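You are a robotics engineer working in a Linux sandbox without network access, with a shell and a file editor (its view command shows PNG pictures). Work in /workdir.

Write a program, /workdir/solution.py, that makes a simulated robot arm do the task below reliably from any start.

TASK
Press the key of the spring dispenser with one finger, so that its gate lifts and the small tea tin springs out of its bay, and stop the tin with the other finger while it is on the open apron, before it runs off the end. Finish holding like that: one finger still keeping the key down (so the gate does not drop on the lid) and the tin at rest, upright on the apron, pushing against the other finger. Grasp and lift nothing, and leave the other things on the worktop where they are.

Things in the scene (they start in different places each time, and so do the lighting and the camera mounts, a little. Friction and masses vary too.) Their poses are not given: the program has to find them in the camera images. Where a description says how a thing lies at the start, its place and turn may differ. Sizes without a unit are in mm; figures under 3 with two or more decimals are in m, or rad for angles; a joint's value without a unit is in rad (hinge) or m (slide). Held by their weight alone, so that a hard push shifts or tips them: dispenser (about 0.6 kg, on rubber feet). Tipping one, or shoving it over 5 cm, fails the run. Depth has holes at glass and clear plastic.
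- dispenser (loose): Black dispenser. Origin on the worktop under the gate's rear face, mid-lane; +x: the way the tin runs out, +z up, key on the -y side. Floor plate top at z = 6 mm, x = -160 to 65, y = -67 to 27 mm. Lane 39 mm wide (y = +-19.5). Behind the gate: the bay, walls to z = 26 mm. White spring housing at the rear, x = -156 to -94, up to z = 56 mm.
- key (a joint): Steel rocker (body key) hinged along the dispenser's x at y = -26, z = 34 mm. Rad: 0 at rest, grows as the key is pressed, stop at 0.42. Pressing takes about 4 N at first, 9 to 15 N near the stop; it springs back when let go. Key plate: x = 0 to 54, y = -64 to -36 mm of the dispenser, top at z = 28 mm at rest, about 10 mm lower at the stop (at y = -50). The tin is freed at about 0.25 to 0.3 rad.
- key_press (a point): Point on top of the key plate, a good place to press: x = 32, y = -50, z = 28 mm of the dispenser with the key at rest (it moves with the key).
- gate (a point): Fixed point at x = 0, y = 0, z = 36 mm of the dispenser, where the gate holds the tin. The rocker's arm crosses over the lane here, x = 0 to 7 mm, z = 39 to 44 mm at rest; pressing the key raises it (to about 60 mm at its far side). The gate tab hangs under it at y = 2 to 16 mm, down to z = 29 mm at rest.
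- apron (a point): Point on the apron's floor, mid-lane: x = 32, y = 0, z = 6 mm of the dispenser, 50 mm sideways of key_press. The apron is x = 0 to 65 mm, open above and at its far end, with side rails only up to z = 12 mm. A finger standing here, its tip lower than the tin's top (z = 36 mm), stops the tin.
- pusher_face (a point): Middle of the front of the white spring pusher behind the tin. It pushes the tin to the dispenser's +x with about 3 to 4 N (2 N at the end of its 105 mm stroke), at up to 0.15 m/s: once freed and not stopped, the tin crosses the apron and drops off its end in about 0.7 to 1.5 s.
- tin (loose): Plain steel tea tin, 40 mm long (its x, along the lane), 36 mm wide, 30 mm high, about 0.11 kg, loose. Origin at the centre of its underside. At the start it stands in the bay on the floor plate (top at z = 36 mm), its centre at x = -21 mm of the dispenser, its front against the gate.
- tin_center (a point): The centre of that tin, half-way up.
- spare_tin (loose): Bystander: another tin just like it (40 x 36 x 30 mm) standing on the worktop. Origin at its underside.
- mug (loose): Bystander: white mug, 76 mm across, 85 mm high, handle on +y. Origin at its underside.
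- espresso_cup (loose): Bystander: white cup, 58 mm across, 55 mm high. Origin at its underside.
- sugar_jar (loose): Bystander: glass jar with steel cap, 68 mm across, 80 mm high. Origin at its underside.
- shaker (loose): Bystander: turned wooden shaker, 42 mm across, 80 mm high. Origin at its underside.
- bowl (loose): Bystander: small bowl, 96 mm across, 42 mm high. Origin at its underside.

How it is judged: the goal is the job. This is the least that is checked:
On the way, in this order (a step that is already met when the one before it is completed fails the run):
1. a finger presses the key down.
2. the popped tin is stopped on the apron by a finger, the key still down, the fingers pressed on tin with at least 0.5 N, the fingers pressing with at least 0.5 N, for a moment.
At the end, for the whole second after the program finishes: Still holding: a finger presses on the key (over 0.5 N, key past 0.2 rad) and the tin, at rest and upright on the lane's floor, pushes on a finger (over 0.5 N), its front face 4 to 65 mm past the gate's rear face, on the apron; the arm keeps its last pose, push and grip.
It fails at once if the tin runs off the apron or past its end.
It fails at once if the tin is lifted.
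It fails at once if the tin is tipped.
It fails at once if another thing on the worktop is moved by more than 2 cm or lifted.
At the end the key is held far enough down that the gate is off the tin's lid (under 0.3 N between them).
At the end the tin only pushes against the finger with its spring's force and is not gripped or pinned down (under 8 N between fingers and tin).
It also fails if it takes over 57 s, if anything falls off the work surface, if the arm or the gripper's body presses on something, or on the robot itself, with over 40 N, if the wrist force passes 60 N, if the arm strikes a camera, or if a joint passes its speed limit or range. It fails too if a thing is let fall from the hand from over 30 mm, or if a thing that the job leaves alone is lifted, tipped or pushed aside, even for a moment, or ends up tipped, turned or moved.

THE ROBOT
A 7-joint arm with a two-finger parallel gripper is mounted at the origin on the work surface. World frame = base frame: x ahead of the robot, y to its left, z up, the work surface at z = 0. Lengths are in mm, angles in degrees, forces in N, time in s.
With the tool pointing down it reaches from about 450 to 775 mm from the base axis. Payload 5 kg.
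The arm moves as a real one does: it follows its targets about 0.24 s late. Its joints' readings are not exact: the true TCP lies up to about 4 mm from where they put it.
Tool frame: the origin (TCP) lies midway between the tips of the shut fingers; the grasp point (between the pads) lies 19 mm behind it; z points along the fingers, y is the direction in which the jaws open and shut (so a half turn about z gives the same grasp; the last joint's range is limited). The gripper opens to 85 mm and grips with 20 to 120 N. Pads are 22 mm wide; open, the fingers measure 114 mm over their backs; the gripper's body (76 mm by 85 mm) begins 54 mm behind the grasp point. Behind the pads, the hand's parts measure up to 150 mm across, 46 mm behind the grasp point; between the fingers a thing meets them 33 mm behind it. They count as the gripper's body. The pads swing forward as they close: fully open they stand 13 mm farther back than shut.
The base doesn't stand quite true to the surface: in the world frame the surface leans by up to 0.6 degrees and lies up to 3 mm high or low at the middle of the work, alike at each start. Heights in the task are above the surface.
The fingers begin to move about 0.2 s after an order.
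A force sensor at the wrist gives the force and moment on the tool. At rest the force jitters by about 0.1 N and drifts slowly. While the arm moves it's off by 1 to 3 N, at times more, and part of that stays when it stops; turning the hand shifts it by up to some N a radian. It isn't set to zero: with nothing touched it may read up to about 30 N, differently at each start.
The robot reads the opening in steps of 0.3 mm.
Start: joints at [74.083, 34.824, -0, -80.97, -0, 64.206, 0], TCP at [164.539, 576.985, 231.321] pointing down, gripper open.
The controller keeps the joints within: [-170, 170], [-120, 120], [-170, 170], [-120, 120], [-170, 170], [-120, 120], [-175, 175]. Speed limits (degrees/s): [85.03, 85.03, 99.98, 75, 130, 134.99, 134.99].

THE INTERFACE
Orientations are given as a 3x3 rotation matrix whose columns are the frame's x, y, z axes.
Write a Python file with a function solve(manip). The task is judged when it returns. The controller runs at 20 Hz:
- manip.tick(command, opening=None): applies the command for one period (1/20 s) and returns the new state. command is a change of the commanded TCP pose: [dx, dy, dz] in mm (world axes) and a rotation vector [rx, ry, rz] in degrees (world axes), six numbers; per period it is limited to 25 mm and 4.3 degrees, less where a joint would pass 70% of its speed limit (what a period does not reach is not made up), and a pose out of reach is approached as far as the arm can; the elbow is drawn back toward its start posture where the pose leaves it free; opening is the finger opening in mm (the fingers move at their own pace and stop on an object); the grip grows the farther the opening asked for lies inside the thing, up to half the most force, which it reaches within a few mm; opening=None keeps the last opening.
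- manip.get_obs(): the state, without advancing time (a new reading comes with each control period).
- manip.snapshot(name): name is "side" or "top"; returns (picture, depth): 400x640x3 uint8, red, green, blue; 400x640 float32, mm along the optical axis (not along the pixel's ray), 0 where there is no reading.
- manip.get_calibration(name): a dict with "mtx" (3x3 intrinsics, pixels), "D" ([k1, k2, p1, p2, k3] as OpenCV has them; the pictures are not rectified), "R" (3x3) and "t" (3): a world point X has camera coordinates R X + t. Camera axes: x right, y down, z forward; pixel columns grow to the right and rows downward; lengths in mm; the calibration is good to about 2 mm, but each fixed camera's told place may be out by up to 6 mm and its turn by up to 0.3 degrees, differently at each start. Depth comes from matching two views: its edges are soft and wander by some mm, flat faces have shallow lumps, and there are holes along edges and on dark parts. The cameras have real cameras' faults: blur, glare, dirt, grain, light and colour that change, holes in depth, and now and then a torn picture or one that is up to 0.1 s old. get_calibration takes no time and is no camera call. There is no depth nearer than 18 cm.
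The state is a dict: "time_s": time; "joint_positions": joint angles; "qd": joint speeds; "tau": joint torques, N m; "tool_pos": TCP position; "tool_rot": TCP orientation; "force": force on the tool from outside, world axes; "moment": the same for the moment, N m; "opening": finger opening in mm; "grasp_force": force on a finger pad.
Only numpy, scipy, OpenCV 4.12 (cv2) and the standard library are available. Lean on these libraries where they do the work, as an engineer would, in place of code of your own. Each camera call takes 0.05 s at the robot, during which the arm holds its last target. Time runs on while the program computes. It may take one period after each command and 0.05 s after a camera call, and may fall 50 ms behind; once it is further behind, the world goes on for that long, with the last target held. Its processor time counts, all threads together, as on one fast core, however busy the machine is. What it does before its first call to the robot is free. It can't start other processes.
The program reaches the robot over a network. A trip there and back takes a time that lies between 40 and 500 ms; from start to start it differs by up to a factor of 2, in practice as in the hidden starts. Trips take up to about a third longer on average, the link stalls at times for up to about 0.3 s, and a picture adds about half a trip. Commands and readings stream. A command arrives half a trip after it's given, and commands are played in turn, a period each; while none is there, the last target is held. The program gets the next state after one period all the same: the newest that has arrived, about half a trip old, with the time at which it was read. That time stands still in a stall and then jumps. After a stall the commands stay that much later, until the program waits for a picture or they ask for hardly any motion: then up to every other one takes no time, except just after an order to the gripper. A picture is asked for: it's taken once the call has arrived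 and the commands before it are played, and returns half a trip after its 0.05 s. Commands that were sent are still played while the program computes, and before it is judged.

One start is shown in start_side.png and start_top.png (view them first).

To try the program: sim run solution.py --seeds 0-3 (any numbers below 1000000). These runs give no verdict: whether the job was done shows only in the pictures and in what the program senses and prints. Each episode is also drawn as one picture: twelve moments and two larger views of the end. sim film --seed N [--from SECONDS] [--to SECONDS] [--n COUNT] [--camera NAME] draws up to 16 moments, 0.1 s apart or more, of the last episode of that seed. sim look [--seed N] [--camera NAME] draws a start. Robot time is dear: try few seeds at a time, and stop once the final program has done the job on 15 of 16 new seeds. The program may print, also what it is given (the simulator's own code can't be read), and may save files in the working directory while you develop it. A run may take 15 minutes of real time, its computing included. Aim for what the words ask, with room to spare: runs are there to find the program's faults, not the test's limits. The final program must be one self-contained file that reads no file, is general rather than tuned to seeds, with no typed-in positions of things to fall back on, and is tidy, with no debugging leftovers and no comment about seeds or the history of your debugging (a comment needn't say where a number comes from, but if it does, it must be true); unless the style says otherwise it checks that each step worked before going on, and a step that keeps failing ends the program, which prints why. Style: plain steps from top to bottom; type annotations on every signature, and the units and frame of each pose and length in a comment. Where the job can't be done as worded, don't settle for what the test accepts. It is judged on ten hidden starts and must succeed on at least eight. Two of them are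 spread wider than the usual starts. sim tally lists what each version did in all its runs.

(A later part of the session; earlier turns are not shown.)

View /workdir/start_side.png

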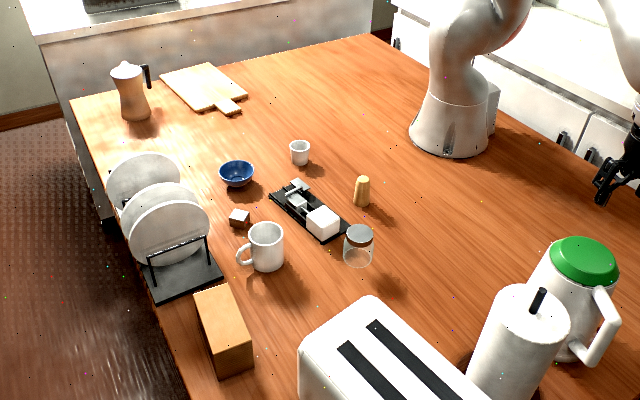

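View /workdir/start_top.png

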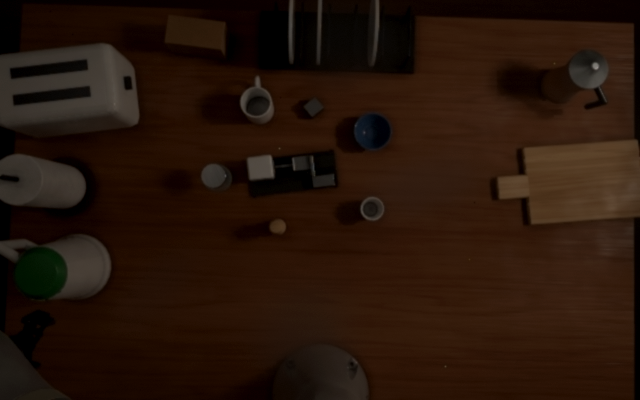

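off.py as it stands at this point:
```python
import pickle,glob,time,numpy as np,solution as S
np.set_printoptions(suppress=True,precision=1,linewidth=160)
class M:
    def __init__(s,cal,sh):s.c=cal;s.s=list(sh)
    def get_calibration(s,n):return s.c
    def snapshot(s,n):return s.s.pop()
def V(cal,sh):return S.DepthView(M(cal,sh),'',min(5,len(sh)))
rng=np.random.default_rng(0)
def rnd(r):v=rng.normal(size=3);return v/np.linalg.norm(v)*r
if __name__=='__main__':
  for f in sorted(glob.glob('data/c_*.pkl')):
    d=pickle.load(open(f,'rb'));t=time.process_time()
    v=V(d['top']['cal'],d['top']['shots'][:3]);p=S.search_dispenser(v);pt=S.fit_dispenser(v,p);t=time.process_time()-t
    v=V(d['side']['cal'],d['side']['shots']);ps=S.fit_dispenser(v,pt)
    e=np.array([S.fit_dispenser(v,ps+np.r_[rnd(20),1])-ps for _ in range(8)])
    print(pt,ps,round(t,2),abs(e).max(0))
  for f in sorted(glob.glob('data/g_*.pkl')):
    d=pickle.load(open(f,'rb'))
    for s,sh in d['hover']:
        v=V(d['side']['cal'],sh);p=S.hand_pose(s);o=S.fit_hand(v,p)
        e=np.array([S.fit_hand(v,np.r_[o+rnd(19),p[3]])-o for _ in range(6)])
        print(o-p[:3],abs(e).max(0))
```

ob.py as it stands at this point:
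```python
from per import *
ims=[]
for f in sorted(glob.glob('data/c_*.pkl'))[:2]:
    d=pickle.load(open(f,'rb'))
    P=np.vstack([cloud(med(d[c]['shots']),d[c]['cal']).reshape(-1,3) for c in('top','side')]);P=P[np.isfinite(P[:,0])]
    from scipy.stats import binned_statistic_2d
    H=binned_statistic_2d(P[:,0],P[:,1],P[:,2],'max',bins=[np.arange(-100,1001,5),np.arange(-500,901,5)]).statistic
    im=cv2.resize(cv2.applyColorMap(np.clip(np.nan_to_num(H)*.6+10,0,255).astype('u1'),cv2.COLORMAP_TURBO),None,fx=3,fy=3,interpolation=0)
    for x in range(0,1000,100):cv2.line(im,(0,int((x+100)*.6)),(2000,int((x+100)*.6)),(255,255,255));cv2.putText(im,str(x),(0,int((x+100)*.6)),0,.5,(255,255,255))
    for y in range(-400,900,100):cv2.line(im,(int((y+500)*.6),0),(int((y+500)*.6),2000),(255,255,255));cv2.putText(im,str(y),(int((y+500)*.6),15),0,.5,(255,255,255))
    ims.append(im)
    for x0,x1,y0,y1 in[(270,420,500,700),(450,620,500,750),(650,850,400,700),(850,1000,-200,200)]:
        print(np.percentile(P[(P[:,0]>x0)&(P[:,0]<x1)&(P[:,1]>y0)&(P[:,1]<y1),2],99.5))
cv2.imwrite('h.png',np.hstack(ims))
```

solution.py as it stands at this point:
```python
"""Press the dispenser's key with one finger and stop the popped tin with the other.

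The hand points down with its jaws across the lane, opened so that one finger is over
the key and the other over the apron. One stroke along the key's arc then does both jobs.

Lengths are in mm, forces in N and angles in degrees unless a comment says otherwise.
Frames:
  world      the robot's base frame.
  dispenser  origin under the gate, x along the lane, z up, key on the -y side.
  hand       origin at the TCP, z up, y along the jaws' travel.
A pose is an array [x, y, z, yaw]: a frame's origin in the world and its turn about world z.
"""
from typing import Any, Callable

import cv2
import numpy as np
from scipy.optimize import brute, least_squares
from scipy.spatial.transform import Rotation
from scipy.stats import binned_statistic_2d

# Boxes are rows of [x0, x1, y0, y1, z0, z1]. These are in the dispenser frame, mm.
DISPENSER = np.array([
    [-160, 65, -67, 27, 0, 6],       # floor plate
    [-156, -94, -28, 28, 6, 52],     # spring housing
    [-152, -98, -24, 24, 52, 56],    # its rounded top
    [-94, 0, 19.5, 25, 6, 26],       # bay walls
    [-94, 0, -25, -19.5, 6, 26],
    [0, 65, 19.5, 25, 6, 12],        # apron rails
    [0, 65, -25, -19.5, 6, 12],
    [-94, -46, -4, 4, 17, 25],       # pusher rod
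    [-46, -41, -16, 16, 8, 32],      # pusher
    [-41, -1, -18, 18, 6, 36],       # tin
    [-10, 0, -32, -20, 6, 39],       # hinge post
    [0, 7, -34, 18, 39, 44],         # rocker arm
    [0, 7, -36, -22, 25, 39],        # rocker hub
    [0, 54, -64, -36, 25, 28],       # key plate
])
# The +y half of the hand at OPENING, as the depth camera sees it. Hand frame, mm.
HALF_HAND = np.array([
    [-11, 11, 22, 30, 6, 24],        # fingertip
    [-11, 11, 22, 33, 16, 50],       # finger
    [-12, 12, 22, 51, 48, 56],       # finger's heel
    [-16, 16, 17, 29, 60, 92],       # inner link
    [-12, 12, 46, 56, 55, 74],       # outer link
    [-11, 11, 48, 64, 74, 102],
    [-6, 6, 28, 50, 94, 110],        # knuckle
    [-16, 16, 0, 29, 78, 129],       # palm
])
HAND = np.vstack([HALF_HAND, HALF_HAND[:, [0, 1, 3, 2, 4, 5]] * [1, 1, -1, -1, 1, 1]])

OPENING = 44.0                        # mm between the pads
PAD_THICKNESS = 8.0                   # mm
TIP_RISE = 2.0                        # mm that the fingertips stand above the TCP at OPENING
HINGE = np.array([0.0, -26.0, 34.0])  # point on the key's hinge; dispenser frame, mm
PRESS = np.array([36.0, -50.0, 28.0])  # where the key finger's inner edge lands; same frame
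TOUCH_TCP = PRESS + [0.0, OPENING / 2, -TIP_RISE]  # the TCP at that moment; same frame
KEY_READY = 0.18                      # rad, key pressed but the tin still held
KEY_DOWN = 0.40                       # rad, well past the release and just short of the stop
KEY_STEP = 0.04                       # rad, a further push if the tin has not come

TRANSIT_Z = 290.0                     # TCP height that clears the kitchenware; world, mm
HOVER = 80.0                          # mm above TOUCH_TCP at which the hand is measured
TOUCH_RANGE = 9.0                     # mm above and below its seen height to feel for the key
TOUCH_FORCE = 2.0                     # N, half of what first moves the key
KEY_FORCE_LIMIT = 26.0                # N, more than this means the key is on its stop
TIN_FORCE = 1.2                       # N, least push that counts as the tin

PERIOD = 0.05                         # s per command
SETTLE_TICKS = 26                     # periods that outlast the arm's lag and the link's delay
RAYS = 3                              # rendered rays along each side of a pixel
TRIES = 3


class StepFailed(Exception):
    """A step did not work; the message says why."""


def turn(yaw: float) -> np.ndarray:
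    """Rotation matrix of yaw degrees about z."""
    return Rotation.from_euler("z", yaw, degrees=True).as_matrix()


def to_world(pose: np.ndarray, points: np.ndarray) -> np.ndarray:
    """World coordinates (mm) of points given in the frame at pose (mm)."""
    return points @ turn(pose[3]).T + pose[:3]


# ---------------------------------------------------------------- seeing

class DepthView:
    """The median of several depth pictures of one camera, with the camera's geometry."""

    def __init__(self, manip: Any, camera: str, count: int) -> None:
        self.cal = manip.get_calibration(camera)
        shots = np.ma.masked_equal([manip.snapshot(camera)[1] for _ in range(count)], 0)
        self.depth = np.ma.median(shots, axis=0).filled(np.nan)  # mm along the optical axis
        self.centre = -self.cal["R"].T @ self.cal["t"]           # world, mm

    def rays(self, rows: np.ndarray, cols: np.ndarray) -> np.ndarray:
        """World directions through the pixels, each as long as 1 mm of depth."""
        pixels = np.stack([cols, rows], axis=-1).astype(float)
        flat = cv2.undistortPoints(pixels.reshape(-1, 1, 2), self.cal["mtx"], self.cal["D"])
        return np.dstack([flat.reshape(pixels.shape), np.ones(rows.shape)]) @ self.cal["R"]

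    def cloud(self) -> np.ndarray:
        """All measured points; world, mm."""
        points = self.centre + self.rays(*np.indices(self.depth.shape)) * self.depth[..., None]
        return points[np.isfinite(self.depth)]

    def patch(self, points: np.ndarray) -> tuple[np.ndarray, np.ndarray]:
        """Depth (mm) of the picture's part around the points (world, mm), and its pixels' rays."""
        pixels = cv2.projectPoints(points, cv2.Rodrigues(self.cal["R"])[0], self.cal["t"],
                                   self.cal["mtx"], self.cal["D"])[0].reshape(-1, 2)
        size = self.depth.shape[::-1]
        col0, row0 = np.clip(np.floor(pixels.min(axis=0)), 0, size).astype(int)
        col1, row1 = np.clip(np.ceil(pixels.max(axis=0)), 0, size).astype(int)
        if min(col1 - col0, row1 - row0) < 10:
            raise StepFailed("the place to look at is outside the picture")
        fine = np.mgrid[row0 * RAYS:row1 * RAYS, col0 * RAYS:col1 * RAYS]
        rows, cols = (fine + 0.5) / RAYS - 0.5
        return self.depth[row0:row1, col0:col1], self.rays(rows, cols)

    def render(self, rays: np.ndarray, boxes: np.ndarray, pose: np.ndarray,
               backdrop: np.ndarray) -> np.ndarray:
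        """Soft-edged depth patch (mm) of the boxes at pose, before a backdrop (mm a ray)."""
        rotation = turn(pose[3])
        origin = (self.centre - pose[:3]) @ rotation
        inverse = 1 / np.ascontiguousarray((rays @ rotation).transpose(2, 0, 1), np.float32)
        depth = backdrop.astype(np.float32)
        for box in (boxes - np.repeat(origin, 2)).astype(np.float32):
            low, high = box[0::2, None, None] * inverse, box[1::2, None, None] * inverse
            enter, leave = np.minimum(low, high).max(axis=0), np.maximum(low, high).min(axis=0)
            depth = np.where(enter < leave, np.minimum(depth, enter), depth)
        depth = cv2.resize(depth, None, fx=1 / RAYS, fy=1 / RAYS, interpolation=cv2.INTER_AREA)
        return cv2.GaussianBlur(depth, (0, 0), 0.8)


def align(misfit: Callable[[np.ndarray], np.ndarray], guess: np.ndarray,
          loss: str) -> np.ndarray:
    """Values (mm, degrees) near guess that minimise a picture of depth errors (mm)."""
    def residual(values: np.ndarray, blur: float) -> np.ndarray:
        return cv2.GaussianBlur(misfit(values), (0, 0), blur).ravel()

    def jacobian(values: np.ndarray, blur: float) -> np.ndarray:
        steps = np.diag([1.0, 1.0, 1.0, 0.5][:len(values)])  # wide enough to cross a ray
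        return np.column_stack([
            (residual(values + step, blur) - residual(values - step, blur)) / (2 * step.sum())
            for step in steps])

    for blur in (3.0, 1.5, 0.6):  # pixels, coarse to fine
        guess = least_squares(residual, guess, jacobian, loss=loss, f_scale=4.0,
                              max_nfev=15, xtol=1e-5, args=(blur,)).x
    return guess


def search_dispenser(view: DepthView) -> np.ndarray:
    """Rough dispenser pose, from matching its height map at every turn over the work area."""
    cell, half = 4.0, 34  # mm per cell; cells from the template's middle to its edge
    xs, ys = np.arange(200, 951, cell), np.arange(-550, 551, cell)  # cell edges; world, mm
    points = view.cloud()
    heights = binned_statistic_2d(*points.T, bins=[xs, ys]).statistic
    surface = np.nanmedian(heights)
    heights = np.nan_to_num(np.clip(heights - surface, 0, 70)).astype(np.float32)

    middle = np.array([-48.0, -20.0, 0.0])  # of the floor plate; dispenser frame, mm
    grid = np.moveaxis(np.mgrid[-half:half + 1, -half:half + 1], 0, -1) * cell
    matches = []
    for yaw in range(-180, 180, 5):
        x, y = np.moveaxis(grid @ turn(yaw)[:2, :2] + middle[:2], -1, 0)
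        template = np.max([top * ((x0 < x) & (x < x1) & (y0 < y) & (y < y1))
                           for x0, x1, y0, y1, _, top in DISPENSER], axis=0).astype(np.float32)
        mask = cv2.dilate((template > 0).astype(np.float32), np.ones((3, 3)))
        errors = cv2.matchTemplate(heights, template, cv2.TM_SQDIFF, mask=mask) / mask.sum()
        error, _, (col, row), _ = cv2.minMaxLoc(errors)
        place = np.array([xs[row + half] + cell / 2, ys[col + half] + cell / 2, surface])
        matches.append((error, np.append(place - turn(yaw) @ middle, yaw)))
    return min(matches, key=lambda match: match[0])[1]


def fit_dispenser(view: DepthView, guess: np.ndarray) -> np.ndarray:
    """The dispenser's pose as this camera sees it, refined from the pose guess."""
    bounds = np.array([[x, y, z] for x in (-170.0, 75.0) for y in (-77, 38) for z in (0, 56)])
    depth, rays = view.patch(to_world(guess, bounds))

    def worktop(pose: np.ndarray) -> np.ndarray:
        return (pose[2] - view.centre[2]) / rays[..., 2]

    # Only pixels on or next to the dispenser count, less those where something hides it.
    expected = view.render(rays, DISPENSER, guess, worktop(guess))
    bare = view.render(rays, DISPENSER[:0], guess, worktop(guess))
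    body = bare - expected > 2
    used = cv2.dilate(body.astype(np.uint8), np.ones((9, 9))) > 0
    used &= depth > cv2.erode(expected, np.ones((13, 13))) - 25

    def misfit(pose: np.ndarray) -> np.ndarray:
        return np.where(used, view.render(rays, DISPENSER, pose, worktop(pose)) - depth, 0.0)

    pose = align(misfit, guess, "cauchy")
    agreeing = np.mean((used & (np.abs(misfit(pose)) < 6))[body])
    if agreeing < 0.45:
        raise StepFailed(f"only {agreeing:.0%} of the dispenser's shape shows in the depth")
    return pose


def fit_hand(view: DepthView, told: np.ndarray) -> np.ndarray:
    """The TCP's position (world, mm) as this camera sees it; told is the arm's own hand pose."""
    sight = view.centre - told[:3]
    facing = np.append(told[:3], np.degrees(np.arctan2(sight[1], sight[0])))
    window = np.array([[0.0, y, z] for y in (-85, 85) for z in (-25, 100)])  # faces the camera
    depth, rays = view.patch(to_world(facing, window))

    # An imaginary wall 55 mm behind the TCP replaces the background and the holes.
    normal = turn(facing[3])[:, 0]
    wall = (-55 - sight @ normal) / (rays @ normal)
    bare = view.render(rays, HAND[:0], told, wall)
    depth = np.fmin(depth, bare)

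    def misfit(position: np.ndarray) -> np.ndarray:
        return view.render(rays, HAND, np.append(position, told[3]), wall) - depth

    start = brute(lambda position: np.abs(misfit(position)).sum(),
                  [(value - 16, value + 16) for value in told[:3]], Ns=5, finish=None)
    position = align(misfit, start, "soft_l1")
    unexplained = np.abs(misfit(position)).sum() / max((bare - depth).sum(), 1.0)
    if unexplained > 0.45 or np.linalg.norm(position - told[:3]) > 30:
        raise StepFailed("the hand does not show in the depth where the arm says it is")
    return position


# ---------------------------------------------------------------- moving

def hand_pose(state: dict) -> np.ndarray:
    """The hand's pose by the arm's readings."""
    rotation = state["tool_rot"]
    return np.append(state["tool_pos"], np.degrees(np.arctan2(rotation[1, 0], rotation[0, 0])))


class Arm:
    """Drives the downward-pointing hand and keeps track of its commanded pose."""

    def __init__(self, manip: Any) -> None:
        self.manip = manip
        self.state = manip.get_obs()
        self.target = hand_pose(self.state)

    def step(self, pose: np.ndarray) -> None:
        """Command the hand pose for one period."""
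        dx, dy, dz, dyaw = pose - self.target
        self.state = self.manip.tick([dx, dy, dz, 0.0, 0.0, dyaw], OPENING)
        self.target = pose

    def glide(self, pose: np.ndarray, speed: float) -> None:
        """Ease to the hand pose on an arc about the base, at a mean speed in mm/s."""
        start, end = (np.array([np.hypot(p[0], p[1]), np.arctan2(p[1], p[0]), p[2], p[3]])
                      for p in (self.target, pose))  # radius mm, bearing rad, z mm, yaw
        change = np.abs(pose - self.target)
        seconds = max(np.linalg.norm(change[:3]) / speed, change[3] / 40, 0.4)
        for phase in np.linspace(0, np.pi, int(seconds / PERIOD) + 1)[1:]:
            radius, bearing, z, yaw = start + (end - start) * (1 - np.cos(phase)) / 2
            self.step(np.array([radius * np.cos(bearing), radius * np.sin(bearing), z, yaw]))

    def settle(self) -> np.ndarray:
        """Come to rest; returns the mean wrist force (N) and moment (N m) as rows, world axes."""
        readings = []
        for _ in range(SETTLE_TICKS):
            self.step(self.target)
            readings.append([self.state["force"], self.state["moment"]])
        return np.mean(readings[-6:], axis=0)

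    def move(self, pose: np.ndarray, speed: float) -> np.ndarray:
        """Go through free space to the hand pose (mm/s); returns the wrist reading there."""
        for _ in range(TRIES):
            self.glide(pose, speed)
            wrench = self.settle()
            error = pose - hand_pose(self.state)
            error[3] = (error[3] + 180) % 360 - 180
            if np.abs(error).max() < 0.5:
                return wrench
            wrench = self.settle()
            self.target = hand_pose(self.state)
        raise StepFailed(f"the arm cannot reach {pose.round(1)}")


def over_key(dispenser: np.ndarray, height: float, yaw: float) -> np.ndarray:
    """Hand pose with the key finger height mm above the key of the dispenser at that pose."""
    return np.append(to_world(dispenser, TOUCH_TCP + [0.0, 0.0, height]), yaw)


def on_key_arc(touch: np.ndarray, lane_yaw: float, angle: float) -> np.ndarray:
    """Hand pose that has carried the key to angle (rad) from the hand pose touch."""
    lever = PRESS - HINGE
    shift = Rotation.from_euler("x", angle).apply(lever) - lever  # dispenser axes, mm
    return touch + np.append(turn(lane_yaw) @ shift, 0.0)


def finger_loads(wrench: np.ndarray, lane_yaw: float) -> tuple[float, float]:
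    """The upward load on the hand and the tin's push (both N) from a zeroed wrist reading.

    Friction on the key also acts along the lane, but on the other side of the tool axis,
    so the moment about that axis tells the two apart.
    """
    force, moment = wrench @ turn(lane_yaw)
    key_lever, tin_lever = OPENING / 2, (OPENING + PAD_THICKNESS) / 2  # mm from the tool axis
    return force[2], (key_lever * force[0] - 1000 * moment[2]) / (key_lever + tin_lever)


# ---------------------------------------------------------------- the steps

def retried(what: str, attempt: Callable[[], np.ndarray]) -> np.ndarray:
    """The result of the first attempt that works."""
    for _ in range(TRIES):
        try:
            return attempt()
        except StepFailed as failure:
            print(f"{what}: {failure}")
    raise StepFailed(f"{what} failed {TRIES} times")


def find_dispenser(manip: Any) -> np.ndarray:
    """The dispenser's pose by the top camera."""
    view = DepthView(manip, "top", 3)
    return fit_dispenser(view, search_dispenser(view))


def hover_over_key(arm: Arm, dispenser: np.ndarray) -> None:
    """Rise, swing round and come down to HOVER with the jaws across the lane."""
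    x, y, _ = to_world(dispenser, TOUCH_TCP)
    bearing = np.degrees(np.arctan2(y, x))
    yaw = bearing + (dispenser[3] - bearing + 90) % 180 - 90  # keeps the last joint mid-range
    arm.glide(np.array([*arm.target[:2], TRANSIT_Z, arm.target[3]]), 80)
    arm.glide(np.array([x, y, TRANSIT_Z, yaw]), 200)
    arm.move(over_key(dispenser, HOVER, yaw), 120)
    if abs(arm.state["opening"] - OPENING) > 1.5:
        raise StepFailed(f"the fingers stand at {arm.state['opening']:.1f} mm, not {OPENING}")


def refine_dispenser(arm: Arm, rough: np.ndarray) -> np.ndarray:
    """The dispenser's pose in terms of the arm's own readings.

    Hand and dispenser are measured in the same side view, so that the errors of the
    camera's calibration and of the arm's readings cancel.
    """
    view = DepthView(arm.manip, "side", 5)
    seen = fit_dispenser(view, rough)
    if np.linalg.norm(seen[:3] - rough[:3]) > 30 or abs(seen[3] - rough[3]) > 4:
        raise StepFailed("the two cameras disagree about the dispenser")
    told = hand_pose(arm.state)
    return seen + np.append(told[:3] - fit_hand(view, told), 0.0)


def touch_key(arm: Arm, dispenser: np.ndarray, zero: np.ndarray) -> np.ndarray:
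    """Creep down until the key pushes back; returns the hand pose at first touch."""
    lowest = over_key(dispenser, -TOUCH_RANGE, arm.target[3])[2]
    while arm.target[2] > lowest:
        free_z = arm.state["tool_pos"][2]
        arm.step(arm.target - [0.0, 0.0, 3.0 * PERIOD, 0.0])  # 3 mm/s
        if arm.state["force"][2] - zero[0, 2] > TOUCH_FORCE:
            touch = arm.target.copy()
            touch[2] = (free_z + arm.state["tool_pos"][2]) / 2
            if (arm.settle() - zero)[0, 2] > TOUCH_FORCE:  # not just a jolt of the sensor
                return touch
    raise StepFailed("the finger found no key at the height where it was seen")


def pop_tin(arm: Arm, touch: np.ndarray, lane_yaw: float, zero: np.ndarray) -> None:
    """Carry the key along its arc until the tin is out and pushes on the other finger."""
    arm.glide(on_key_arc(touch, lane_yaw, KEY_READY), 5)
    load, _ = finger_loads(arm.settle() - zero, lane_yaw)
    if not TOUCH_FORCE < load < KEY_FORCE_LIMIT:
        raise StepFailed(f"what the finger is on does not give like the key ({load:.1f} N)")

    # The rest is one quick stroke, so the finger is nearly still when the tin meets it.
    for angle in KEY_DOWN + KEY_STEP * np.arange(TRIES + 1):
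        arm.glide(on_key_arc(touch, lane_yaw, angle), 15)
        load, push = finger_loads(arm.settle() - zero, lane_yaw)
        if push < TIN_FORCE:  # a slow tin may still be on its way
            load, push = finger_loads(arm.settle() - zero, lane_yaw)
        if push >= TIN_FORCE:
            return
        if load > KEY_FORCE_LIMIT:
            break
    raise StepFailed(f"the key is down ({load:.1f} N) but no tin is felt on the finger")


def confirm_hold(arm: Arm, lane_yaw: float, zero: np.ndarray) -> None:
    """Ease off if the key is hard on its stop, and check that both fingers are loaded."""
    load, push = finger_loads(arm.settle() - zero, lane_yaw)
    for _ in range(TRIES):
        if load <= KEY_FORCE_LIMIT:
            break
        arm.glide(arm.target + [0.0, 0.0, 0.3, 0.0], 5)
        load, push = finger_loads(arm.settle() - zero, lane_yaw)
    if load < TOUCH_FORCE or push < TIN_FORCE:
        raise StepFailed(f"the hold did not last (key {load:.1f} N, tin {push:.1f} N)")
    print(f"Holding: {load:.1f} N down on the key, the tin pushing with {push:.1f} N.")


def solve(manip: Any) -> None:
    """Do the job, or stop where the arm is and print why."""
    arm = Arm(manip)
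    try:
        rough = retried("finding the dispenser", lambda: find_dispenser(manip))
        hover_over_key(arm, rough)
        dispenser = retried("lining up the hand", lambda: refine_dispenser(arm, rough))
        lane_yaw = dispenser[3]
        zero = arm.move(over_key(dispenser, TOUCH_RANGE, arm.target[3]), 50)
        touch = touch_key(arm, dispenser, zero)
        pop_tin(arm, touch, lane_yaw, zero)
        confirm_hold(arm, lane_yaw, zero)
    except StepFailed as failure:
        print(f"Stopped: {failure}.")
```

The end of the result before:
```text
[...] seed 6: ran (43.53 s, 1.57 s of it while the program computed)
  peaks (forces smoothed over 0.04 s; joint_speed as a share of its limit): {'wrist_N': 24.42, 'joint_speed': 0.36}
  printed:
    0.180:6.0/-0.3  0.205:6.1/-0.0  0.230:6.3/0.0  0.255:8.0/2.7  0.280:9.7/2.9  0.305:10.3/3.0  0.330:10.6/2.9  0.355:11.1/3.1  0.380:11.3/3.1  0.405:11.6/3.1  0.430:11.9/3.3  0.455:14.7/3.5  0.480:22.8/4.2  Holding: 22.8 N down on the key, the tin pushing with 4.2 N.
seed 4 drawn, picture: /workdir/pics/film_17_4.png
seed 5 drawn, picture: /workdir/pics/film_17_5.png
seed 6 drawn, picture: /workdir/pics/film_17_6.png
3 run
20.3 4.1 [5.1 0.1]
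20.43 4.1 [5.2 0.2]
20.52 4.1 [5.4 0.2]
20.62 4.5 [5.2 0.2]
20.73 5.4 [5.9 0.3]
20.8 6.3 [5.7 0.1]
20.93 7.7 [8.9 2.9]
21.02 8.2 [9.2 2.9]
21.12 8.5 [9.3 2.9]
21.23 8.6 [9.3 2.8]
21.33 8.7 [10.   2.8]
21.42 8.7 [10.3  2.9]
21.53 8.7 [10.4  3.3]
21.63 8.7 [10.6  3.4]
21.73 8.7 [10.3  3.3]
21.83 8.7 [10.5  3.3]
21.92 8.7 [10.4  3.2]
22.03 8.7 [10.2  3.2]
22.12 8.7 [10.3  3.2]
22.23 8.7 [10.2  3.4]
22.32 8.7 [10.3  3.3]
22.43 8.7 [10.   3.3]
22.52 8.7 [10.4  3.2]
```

```bash
cd /workdir; python - <<'E'
s=open('solution.py').read()
s=s.replace("""            wrench = self.settle()
            self.target = hand_pose(self.state)
""","""            self.settle()
            self.target = hand_pose(self.state)  # what was not reached is commanded afresh
""")
open('solution.py','w').write(s)
open('s2.py','w').write(s.replace("    if agreeing <","    print(round(agreeing,2),end=' ')\n    if agreeing <"))
E
python - <<'E'
import pickle,glob,numpy as np,s2 as S
from off import V
for f in sorted(glob.glob('data/c_*.pkl')):
    d=pickle.load(open(f,'rb'));v=V(d['top']['cal'],d['top']['shots'][:3]);p=S.fit_dispenser(v,S.search_dispenser(v));S.fit_dispenser(V(d['side']['cal'],d['side']['shots']),p)
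    try:S.fit_dispenser(v,p+[0,0,0,180])
    except S.StepFailed as e:print('wrong pose rejected',end='')
    print()
E
sim run solution.py --seeds 100-107
```

```text
0.93 0.89 0.61 
0.91 0.87 0.47 
0.89 0.75 0.55 
0.87 0.81 0.59 
0.88 0.76 0.58 
0.89 0.86 0.51 
seed 100: ran (23.59 s, 1.46 s of it while the program computed)
  peaks (forces smoothed over 0.04 s; joint_speed as a share of its limit): {'wrist_N': 12.38, 'joint_speed': 0.33}
  printed:
    Holding: 11.4 N down on the key, the tin pushing with 3.7 N.
seed 101: ran (25.25 s, 1.39 s of it while the program computed)
  peaks (forces smoothed over 0.04 s; joint_speed as a share of its limit): {'wrist_N': 11.67, 'joint_speed': 0.26}
  printed:
    Holding: 10.8 N down on the key, the tin pushing with 2.7 N.
seed 102: ran (24.86 s, 1.31 s of it while the program computed)
  peaks (forces smoothed over 0.04 s; joint_speed as a share of its limit): {'wrist_N': 12.56, 'joint_speed': 0.37}
  printed:
    Holding: 11.7 N down on the key, the tin pushing with 2.8 N.
seed 103: ran (26.16 s, 1.62 s of it while the program computed)
  peaks (forces smoothed over 0.04 s; joint_speed as a share of its limit): {'wrist_N': 10.79, 'joint_speed': 0.32}
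  printed:
    Holding: 8.9 N down on the key, the tin pushing with 3.2 N.
seed 104: ran (24.28 s, 1.43 s of it while the program computed)
  peaks (forces smoothed over 0.04 s; joint_speed as a share of its limit): {'wrist_N': 12.69, 'joint_speed': 0.35}
  printed:
    Holding: 11.7 N down on the key, the tin pushing with 3.0 N.
seed 105: ran (24.43 s, 1.51 s of it while the program computed)
  peaks (forces smoothed over 0.04 s; joint_speed as a share of its limit): {'wrist_N': 9.94, 'joint_speed': 0.36}
  printed:
    Holding: 7.9 N down on the key, the tin pushing with 2.9 N.
seed 106: ran (24.71 s, 1.33 s of it while the program computed)
  peaks (forces smoothed over 0.04 s; joint_speed as a share of its limit): {'wrist_N': 11.36, 'joint_speed': 0.25}
  printed:
    Holding: 9.7 N down on the key, the tin pushing with 2.6 N.
seed 107: ran (25.1 s, 1.45 s of it while the program computed)
  peaks (forces smoothed over 0.04 s; joint_speed as a share of its limit): {'wrist_N': 11.78, 'joint_speed': 0.31}
  printed:
    Holding: 10.4 N down on the key, the tin pushing with 3.4 N.
seed 100 drawn, picture: /workdir/pics/film_25_100.png
seed 101 drawn, picture: /workdir/pics/film_25_101.png
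seed 102 drawn, picture: /workdir/pics/film_25_102.png
seed 103 drawn, picture: /workdir/pics/film_25_103.png
seed 104 drawn, picture: /workdir/pics/film_25_104.png
seed 105 drawn, picture: /workdir/pics/film_25_105.png
seed 106 drawn, picture: /workdir/pics/film_25_106.png
seed 107 drawn, picture: /workdir/pics/film_25_107.png
8 run
```

```bash
cd /workdir; python - <<'E'
s=open('solution.py').read()
a=s.index("    agreeing = np.mean");b=s.index("    return pose\n",a)
s=s[:a]+'''    if used[body].mean() < 0.4:
        raise StepFailed("most of the dispenser is hidden")
    agreeing = np.mean(np.abs(misfit(pose)[used & body]) < 6)
    if agreeing < 0.7:
        raise StepFailed(f"only {agreeing:.0%} of the depth agrees with the dispenser's shape")
'''+s[b:]
open('solution.py','w').write(s)
open('s2.py','w').write(s.replace("    if agreeing <","    print(round(used[body].mean(),2),round(agreeing,2),end=' | ')\n    if agreeing <"))
E
python - <<'E'
import pickle,glob,numpy as np,s2 as S
from off import V
for f in sorted(glob.glob('data/c_*.pkl')):
    d=pickle.load(open(f,'rb'));v=V(d['top']['cal'],d['top']['shots'][:3]);p=S.fit_dispenser(v,S.search_dispenser(v));S.fit_dispenser(V(d['side']['cal'],d['side']['shots']),p)
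    for w in(p+[0,0,0,180],np.r_[S.to_world(p,np.array([-96,-40,0])),p[3]+180]):
      try:S.fit_dispenser(v,w)
      except S.StepFailed as e:print('rejected ',end='')
    print()
E
```

```text
1.0 0.93 | 1.0 0.89 | 0.99 0.62 | rejected 0.9 0.41 | rejected 
1.0 0.91 | 1.0 0.87 | 0.99 0.47 | rejected 0.89 0.43 | rejected 
1.0 0.89 | 0.95 0.79 | 0.98 0.56 | rejected 0.88 0.45 | rejected 
1.0 0.87 | 0.96 0.85 | 0.98 0.6 | rejected 0.89 0.41 | rejected 
1.0 0.88 | 0.9 0.84 | 0.99 0.59 | rejected 0.89 0.43 | rejected 
1.0 0.89 | 0.99 0.87 | 0.99 0.51 | rejected 0.91 0.44 | rejected
```

```bash
cd /workdir; sed -i 's/agreeing < 0.7:/agreeing < 0.65:/' solution.py; sim run solution.py --seeds 200-207 | grep -v printed; sim run solution.py --seeds 208-215| grep -v printed
```

```text
seed 200: ran (25.08 s, 1.75 s of it while the program computed)
  peaks (forces smoothed over 0.04 s; joint_speed as a share of its limit): {'wrist_N': 11.85, 'joint_speed': 0.34}
    Holding: 10.7 N down on the key, the tin pushing with 2.9 N.
seed 201: ran (24.89 s, 1.59 s of it while the program computed)
  peaks (forces smoothed over 0.04 s; joint_speed as a share of its limit): {'wrist_N': 12.75, 'joint_speed': 0.24}
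    Holding: 12.1 N down on the key, the tin pushing with 2.5 N.
seed 202: ran (25.36 s, 1.38 s of it while the program computed)
  peaks (forces smoothed over 0.04 s; joint_speed as a share of its limit): {'wrist_N': 12.11, 'joint_speed': 0.31}
    Holding: 10.6 N down on the key, the tin pushing with 3.3 N.
seed 203: ran (25.05 s, 1.62 s of it while the program computed)
  peaks (forces smoothed over 0.04 s; joint_speed as a share of its limit): {'wrist_N': 11.58, 'joint_speed': 0.36}
    Holding: 10.5 N down on the key, the tin pushing with 3.1 N.
seed 204: ran (24.77 s, 1.6 s of it while the program computed)
  peaks (forces smoothed over 0.04 s; joint_speed as a share of its limit): {'wrist_N': 11.29, 'joint_speed': 0.34}
    Holding: 9.9 N down on the key, the tin pushing with 3.4 N.
seed 205: ran (25.02 s, 1.27 s of it while the program computed)
  peaks (forces smoothed over 0.04 s; joint_speed as a share of its limit): {'wrist_N': 11.96, 'joint_speed': 0.37}
    Holding: 11.1 N down on the key, the tin pushing with 2.5 N.
seed 206: ran (24.38 s, 1.46 s of it while the program computed)
  peaks (forces smoothed over 0.04 s; joint_speed as a share of its limit): {'wrist_N': 10.11, 'joint_speed': 0.36}
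    Holding: 8.6 N down on the key, the tin pushing with 2.9 N.
seed 207: ran (25.97 s, 1.59 s of it while the program computed)
  peaks (forces smoothed over 0.04 s; joint_speed as a share of its limit): {'wrist_N': 10.52, 'joint_speed': 0.23}
    Holding: 8.9 N down on the key, the tin pushing with 2.8 N.
seed 200 drawn, picture: /workdir/pics/film_33_200.png
seed 201 drawn, picture: /workdir/pics/film_33_201.png
seed 202 drawn, picture: /workdir/pics/film_33_202.png
seed 203 drawn, picture: /workdir/pics/film_33_203.png
seed 204 drawn, picture: /workdir/pics/film_33_204.png
seed 205 drawn, picture: /workdir/pics/film_33_205.png
seed 206 drawn, picture: /workdir/pics/film_33_206.png
seed 207 drawn, picture: /workdir/pics/film_33_207.png
8 run
seed 208: ran (24.25 s, 1.52 s of it while the program computed)
  peaks (forces smoothed over 0.04 s; joint_speed as a share of its limit): {'wrist_N': 11.77, 'joint_speed': 0.36}
    Holding: 10.5 N down on the key, the tin pushing with 2.9 N.
seed 209: ran (25.67 s, 1.34 s of it while the program computed)
  peaks (forces smoothed over 0.04 s; joint_speed as a share of its limit): {'wrist_N': 11.26, 'joint_speed': 0.35}
    Holding: 9.9 N down on the key, the tin pushing with 3.6 N.
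seed 210: ran (25.77 s, 1.57 s of it while the program computed)
  peaks (forces smoothed over 0.04 s; joint_speed as a share of its limit): {'wrist_N': 11.13, 'joint_speed': 0.25}
    Holding: 9.7 N down on the key, the tin pushing with 3.4 N.
seed 211: ran (24.98 s, 1.5 s of it while the program computed)
  peaks (forces smoothed over 0.04 s; joint_speed as a share of its limit): {'wrist_N': 10.46, 'joint_speed': 0.24}
    Holding: 8.6 N down on the key, the tin pushing with 2.5 N.
seed 212: ran (25.28 s, 1.44 s of it while the program computed)
  peaks (forces smoothed over 0.04 s; joint_speed as a share of its limit): {'wrist_N': 11.77, 'joint_speed': 0.31}
    Holding: 10.3 N down on the key, the tin pushing with 3.2 N.
seed 213: ran (23.7 s, 1.52 s of it while the program computed)
  peaks (forces smoothed over 0.04 s; joint_speed as a share of its limit): {'wrist_N': 11.8, 'joint_speed': 0.36}
    Holding: 10.8 N down on the key, the tin pushing with 2.9 N.
seed 214: ran (26.02 s, 1.57 s of it while the program computed)
  peaks (forces smoothed over 0.04 s; joint_speed as a share of its limit): {'wrist_N': 13.22, 'joint_speed': 0.31}
    Holding: 12.2 N down on the key, the tin pushing with 3.2 N.
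seed 215: ran (26.53 s, 1.43 s of it while the program computed)
  peaks (forces smoothed over 0.04 s; joint_speed as a share of its limit): {'wrist_N': 11.39, 'joint_speed': 0.31}
    Holding: 9.9 N down on the key, the tin pushing with 3.1 N.
seed 208 drawn, picture: /workdir/pics/film_41_208.png
seed 209 drawn, picture: /workdir/pics/film_41_209.png
seed 210 drawn, picture: /workdir/pics/film_41_210.png
seed 211 drawn, picture: /workdir/pics/film_41_211.png
seed 212 drawn, picture: /workdir/pics/film_41_212.png
seed 213 drawn, picture: /workdir/pics/film_41_213.png
seed 214 drawn, picture: /workdir/pics/film_41_214.png
seed 215 drawn, picture: /workdir/pics/film_41_215.png
8 run
```

```bash
cd /workdir; python - <<'E'
import cv2,glob,numpy as np
ims=[];df=[]
for k in range(200,216):
    im=cv2.imread(glob.glob(f'pics/film_*_{k}.png')[0])
    a=cv2.resize(im[835:1005,790:1000],None,fx=2.35,fy=2.35,interpolation=cv2.INTER_CUBIC);cv2.putText(a,str(k),(5,22),0,.8,(0,255,255),2);ims.append(a)
    b=cv2.absdiff(im[60:190,70:230],im[510:640,970:1130]);df.append(cv2.resize(cv2.convertScaleAbs(b,alpha=3),None,fx=2.5,fy=2.5))
for n,l in(('e',ims),('r',df)):cv2.imwrite(n+'.png',np.vstack([np.hstack(l[i:i+4]) for i in range(0,16,4)]))
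E
sim tally; python -m pyflakes solution.py 2>&1|head -3; awk 'length>100' solution.py; grep -n "print\|open(" solution.py
```

View /workdir/e.png

View /workdir/r.png

```text
version 1, cap.py: 6 runs, on seeds 0-5; peak wrist force 0 N, highest fall 0 mm, largest shift of a thing to be left alone 0 mm
version 2, hov.py: 2 runs, on seeds 0-1; peak wrist force 46 N, highest fall 0 mm, largest shift of a thing to be left alone 0 mm
version 3, hov2.py: 2 runs, on seeds 2-3; peak wrist force 1 N, highest fall 0 mm, largest shift of a thing to be left alone 0 mm
version 4, test.py: 4 runs, on seeds 0-3; peak wrist force 12 N, highest fall 0 mm, largest shift of a thing to be left alone 0 mm
version 5, probe.py: 3 runs, on seeds 4-6; peak wrist force 25 N, highest fall 0 mm, largest shift of a thing to be left alone 0 mm
version 6, solution.py: 8 runs, on seeds 100-107; peak wrist force 13 N, highest fall 0 mm, largest shift of a thing to be left alone 0 mm
version 7, solution.py as it stands: 16 runs, on seeds 200-215; peak wrist force 13 N, highest fall 0 mm, largest shift of a thing to be left alone 0 mm
317:            print(f"{what}: {failure}")
397:    print(f"Holding: {load:.1f} N down on the key, the tin pushing with {push:.1f} N.")
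401:    """Do the job, or stop where the arm is and print why."""
413:        print(f"Stopped: {failure}.")
```

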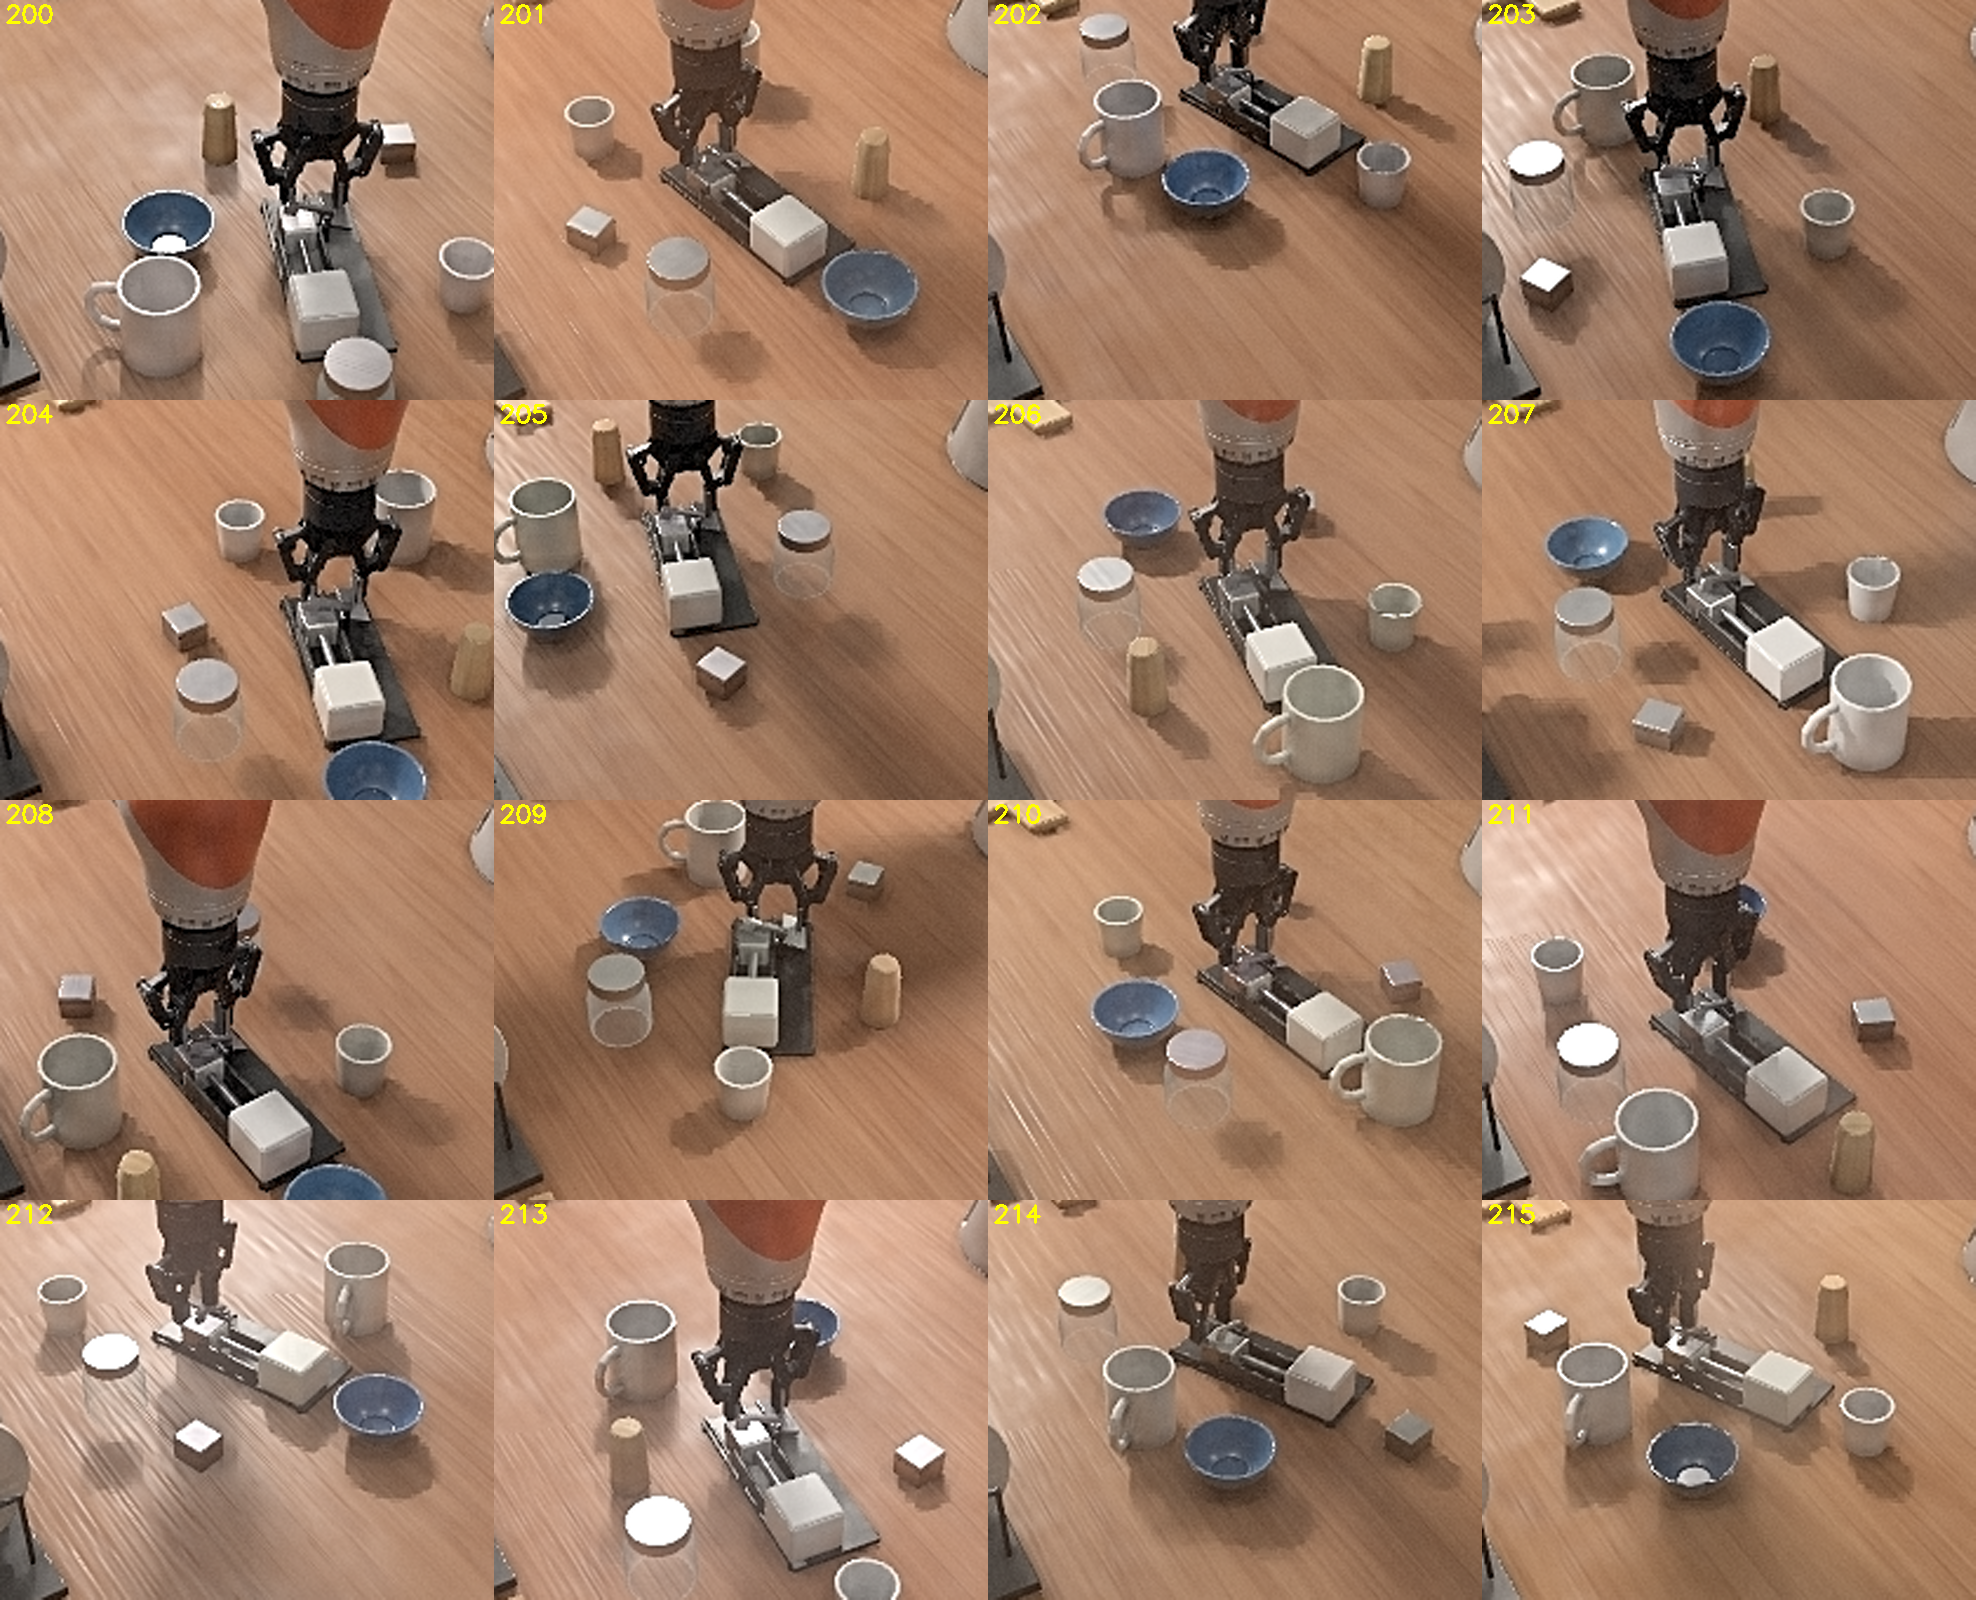

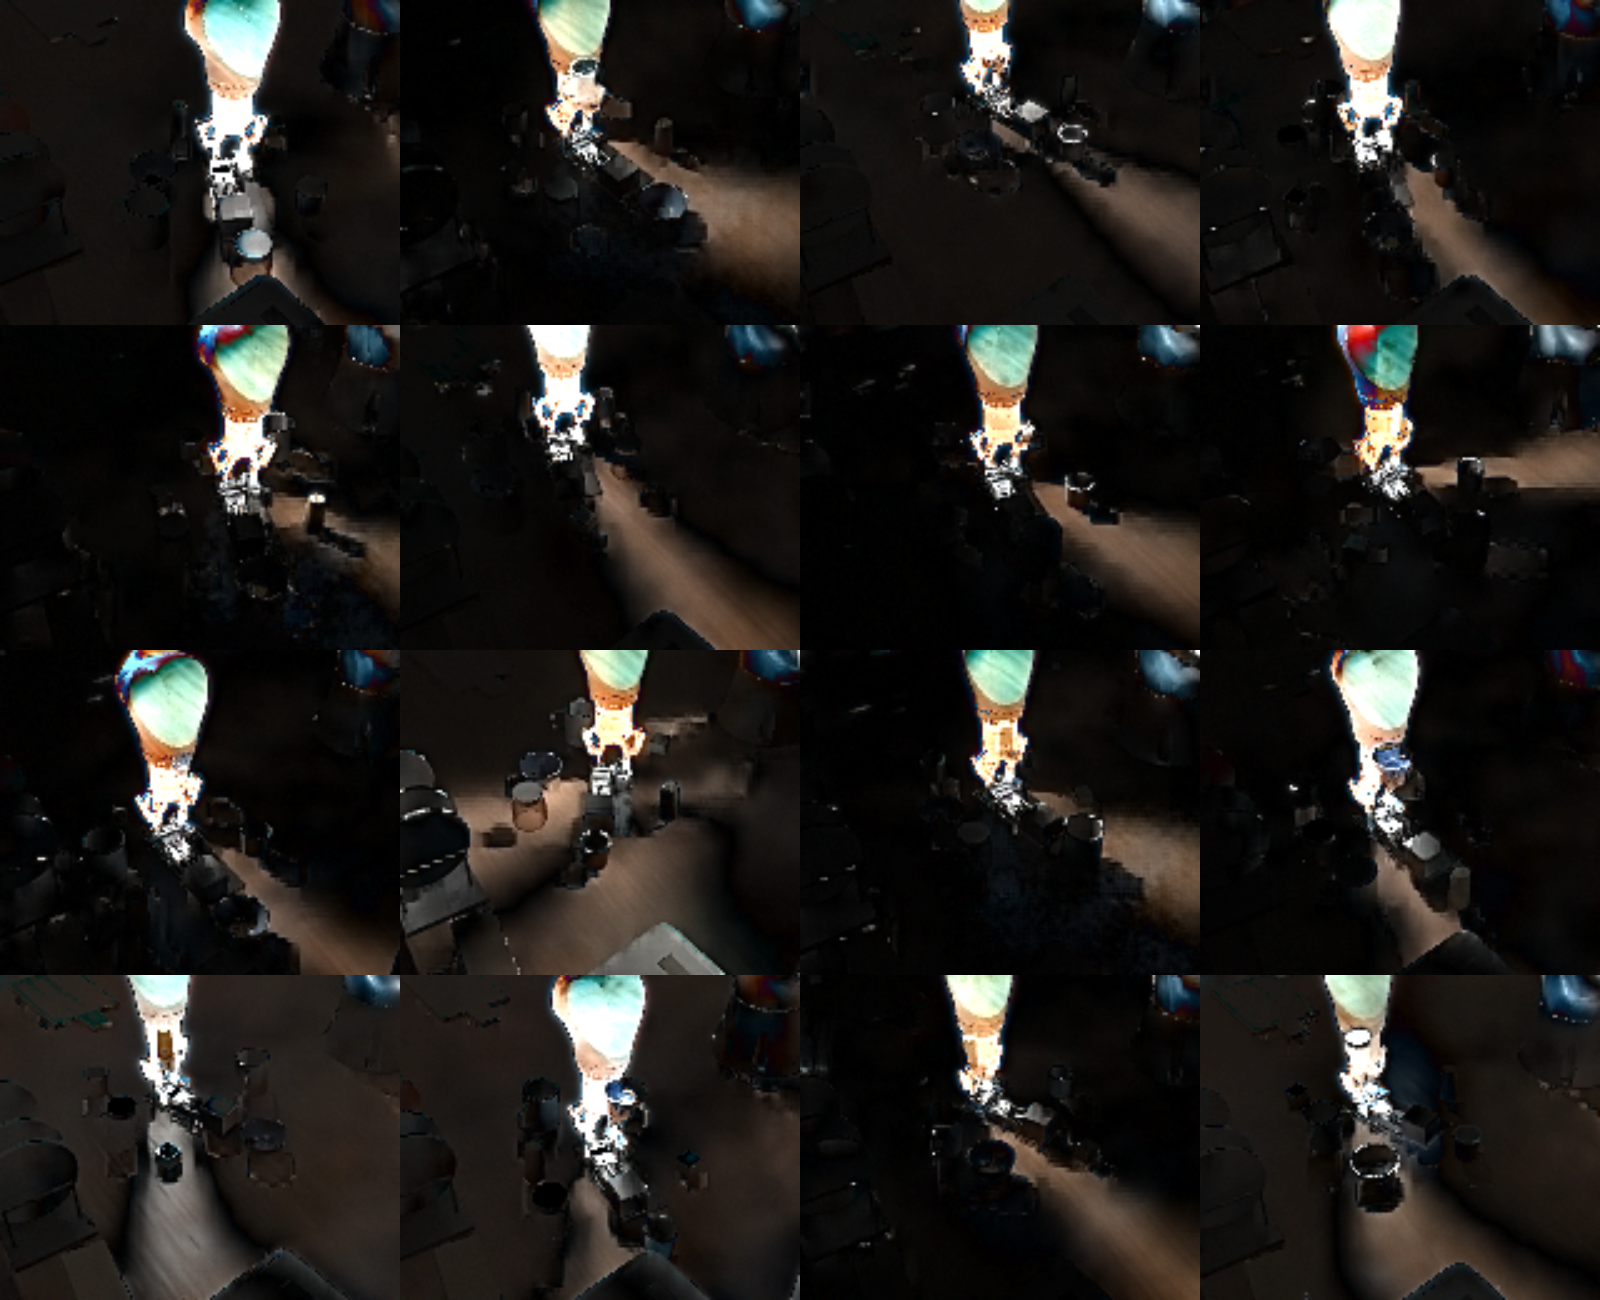

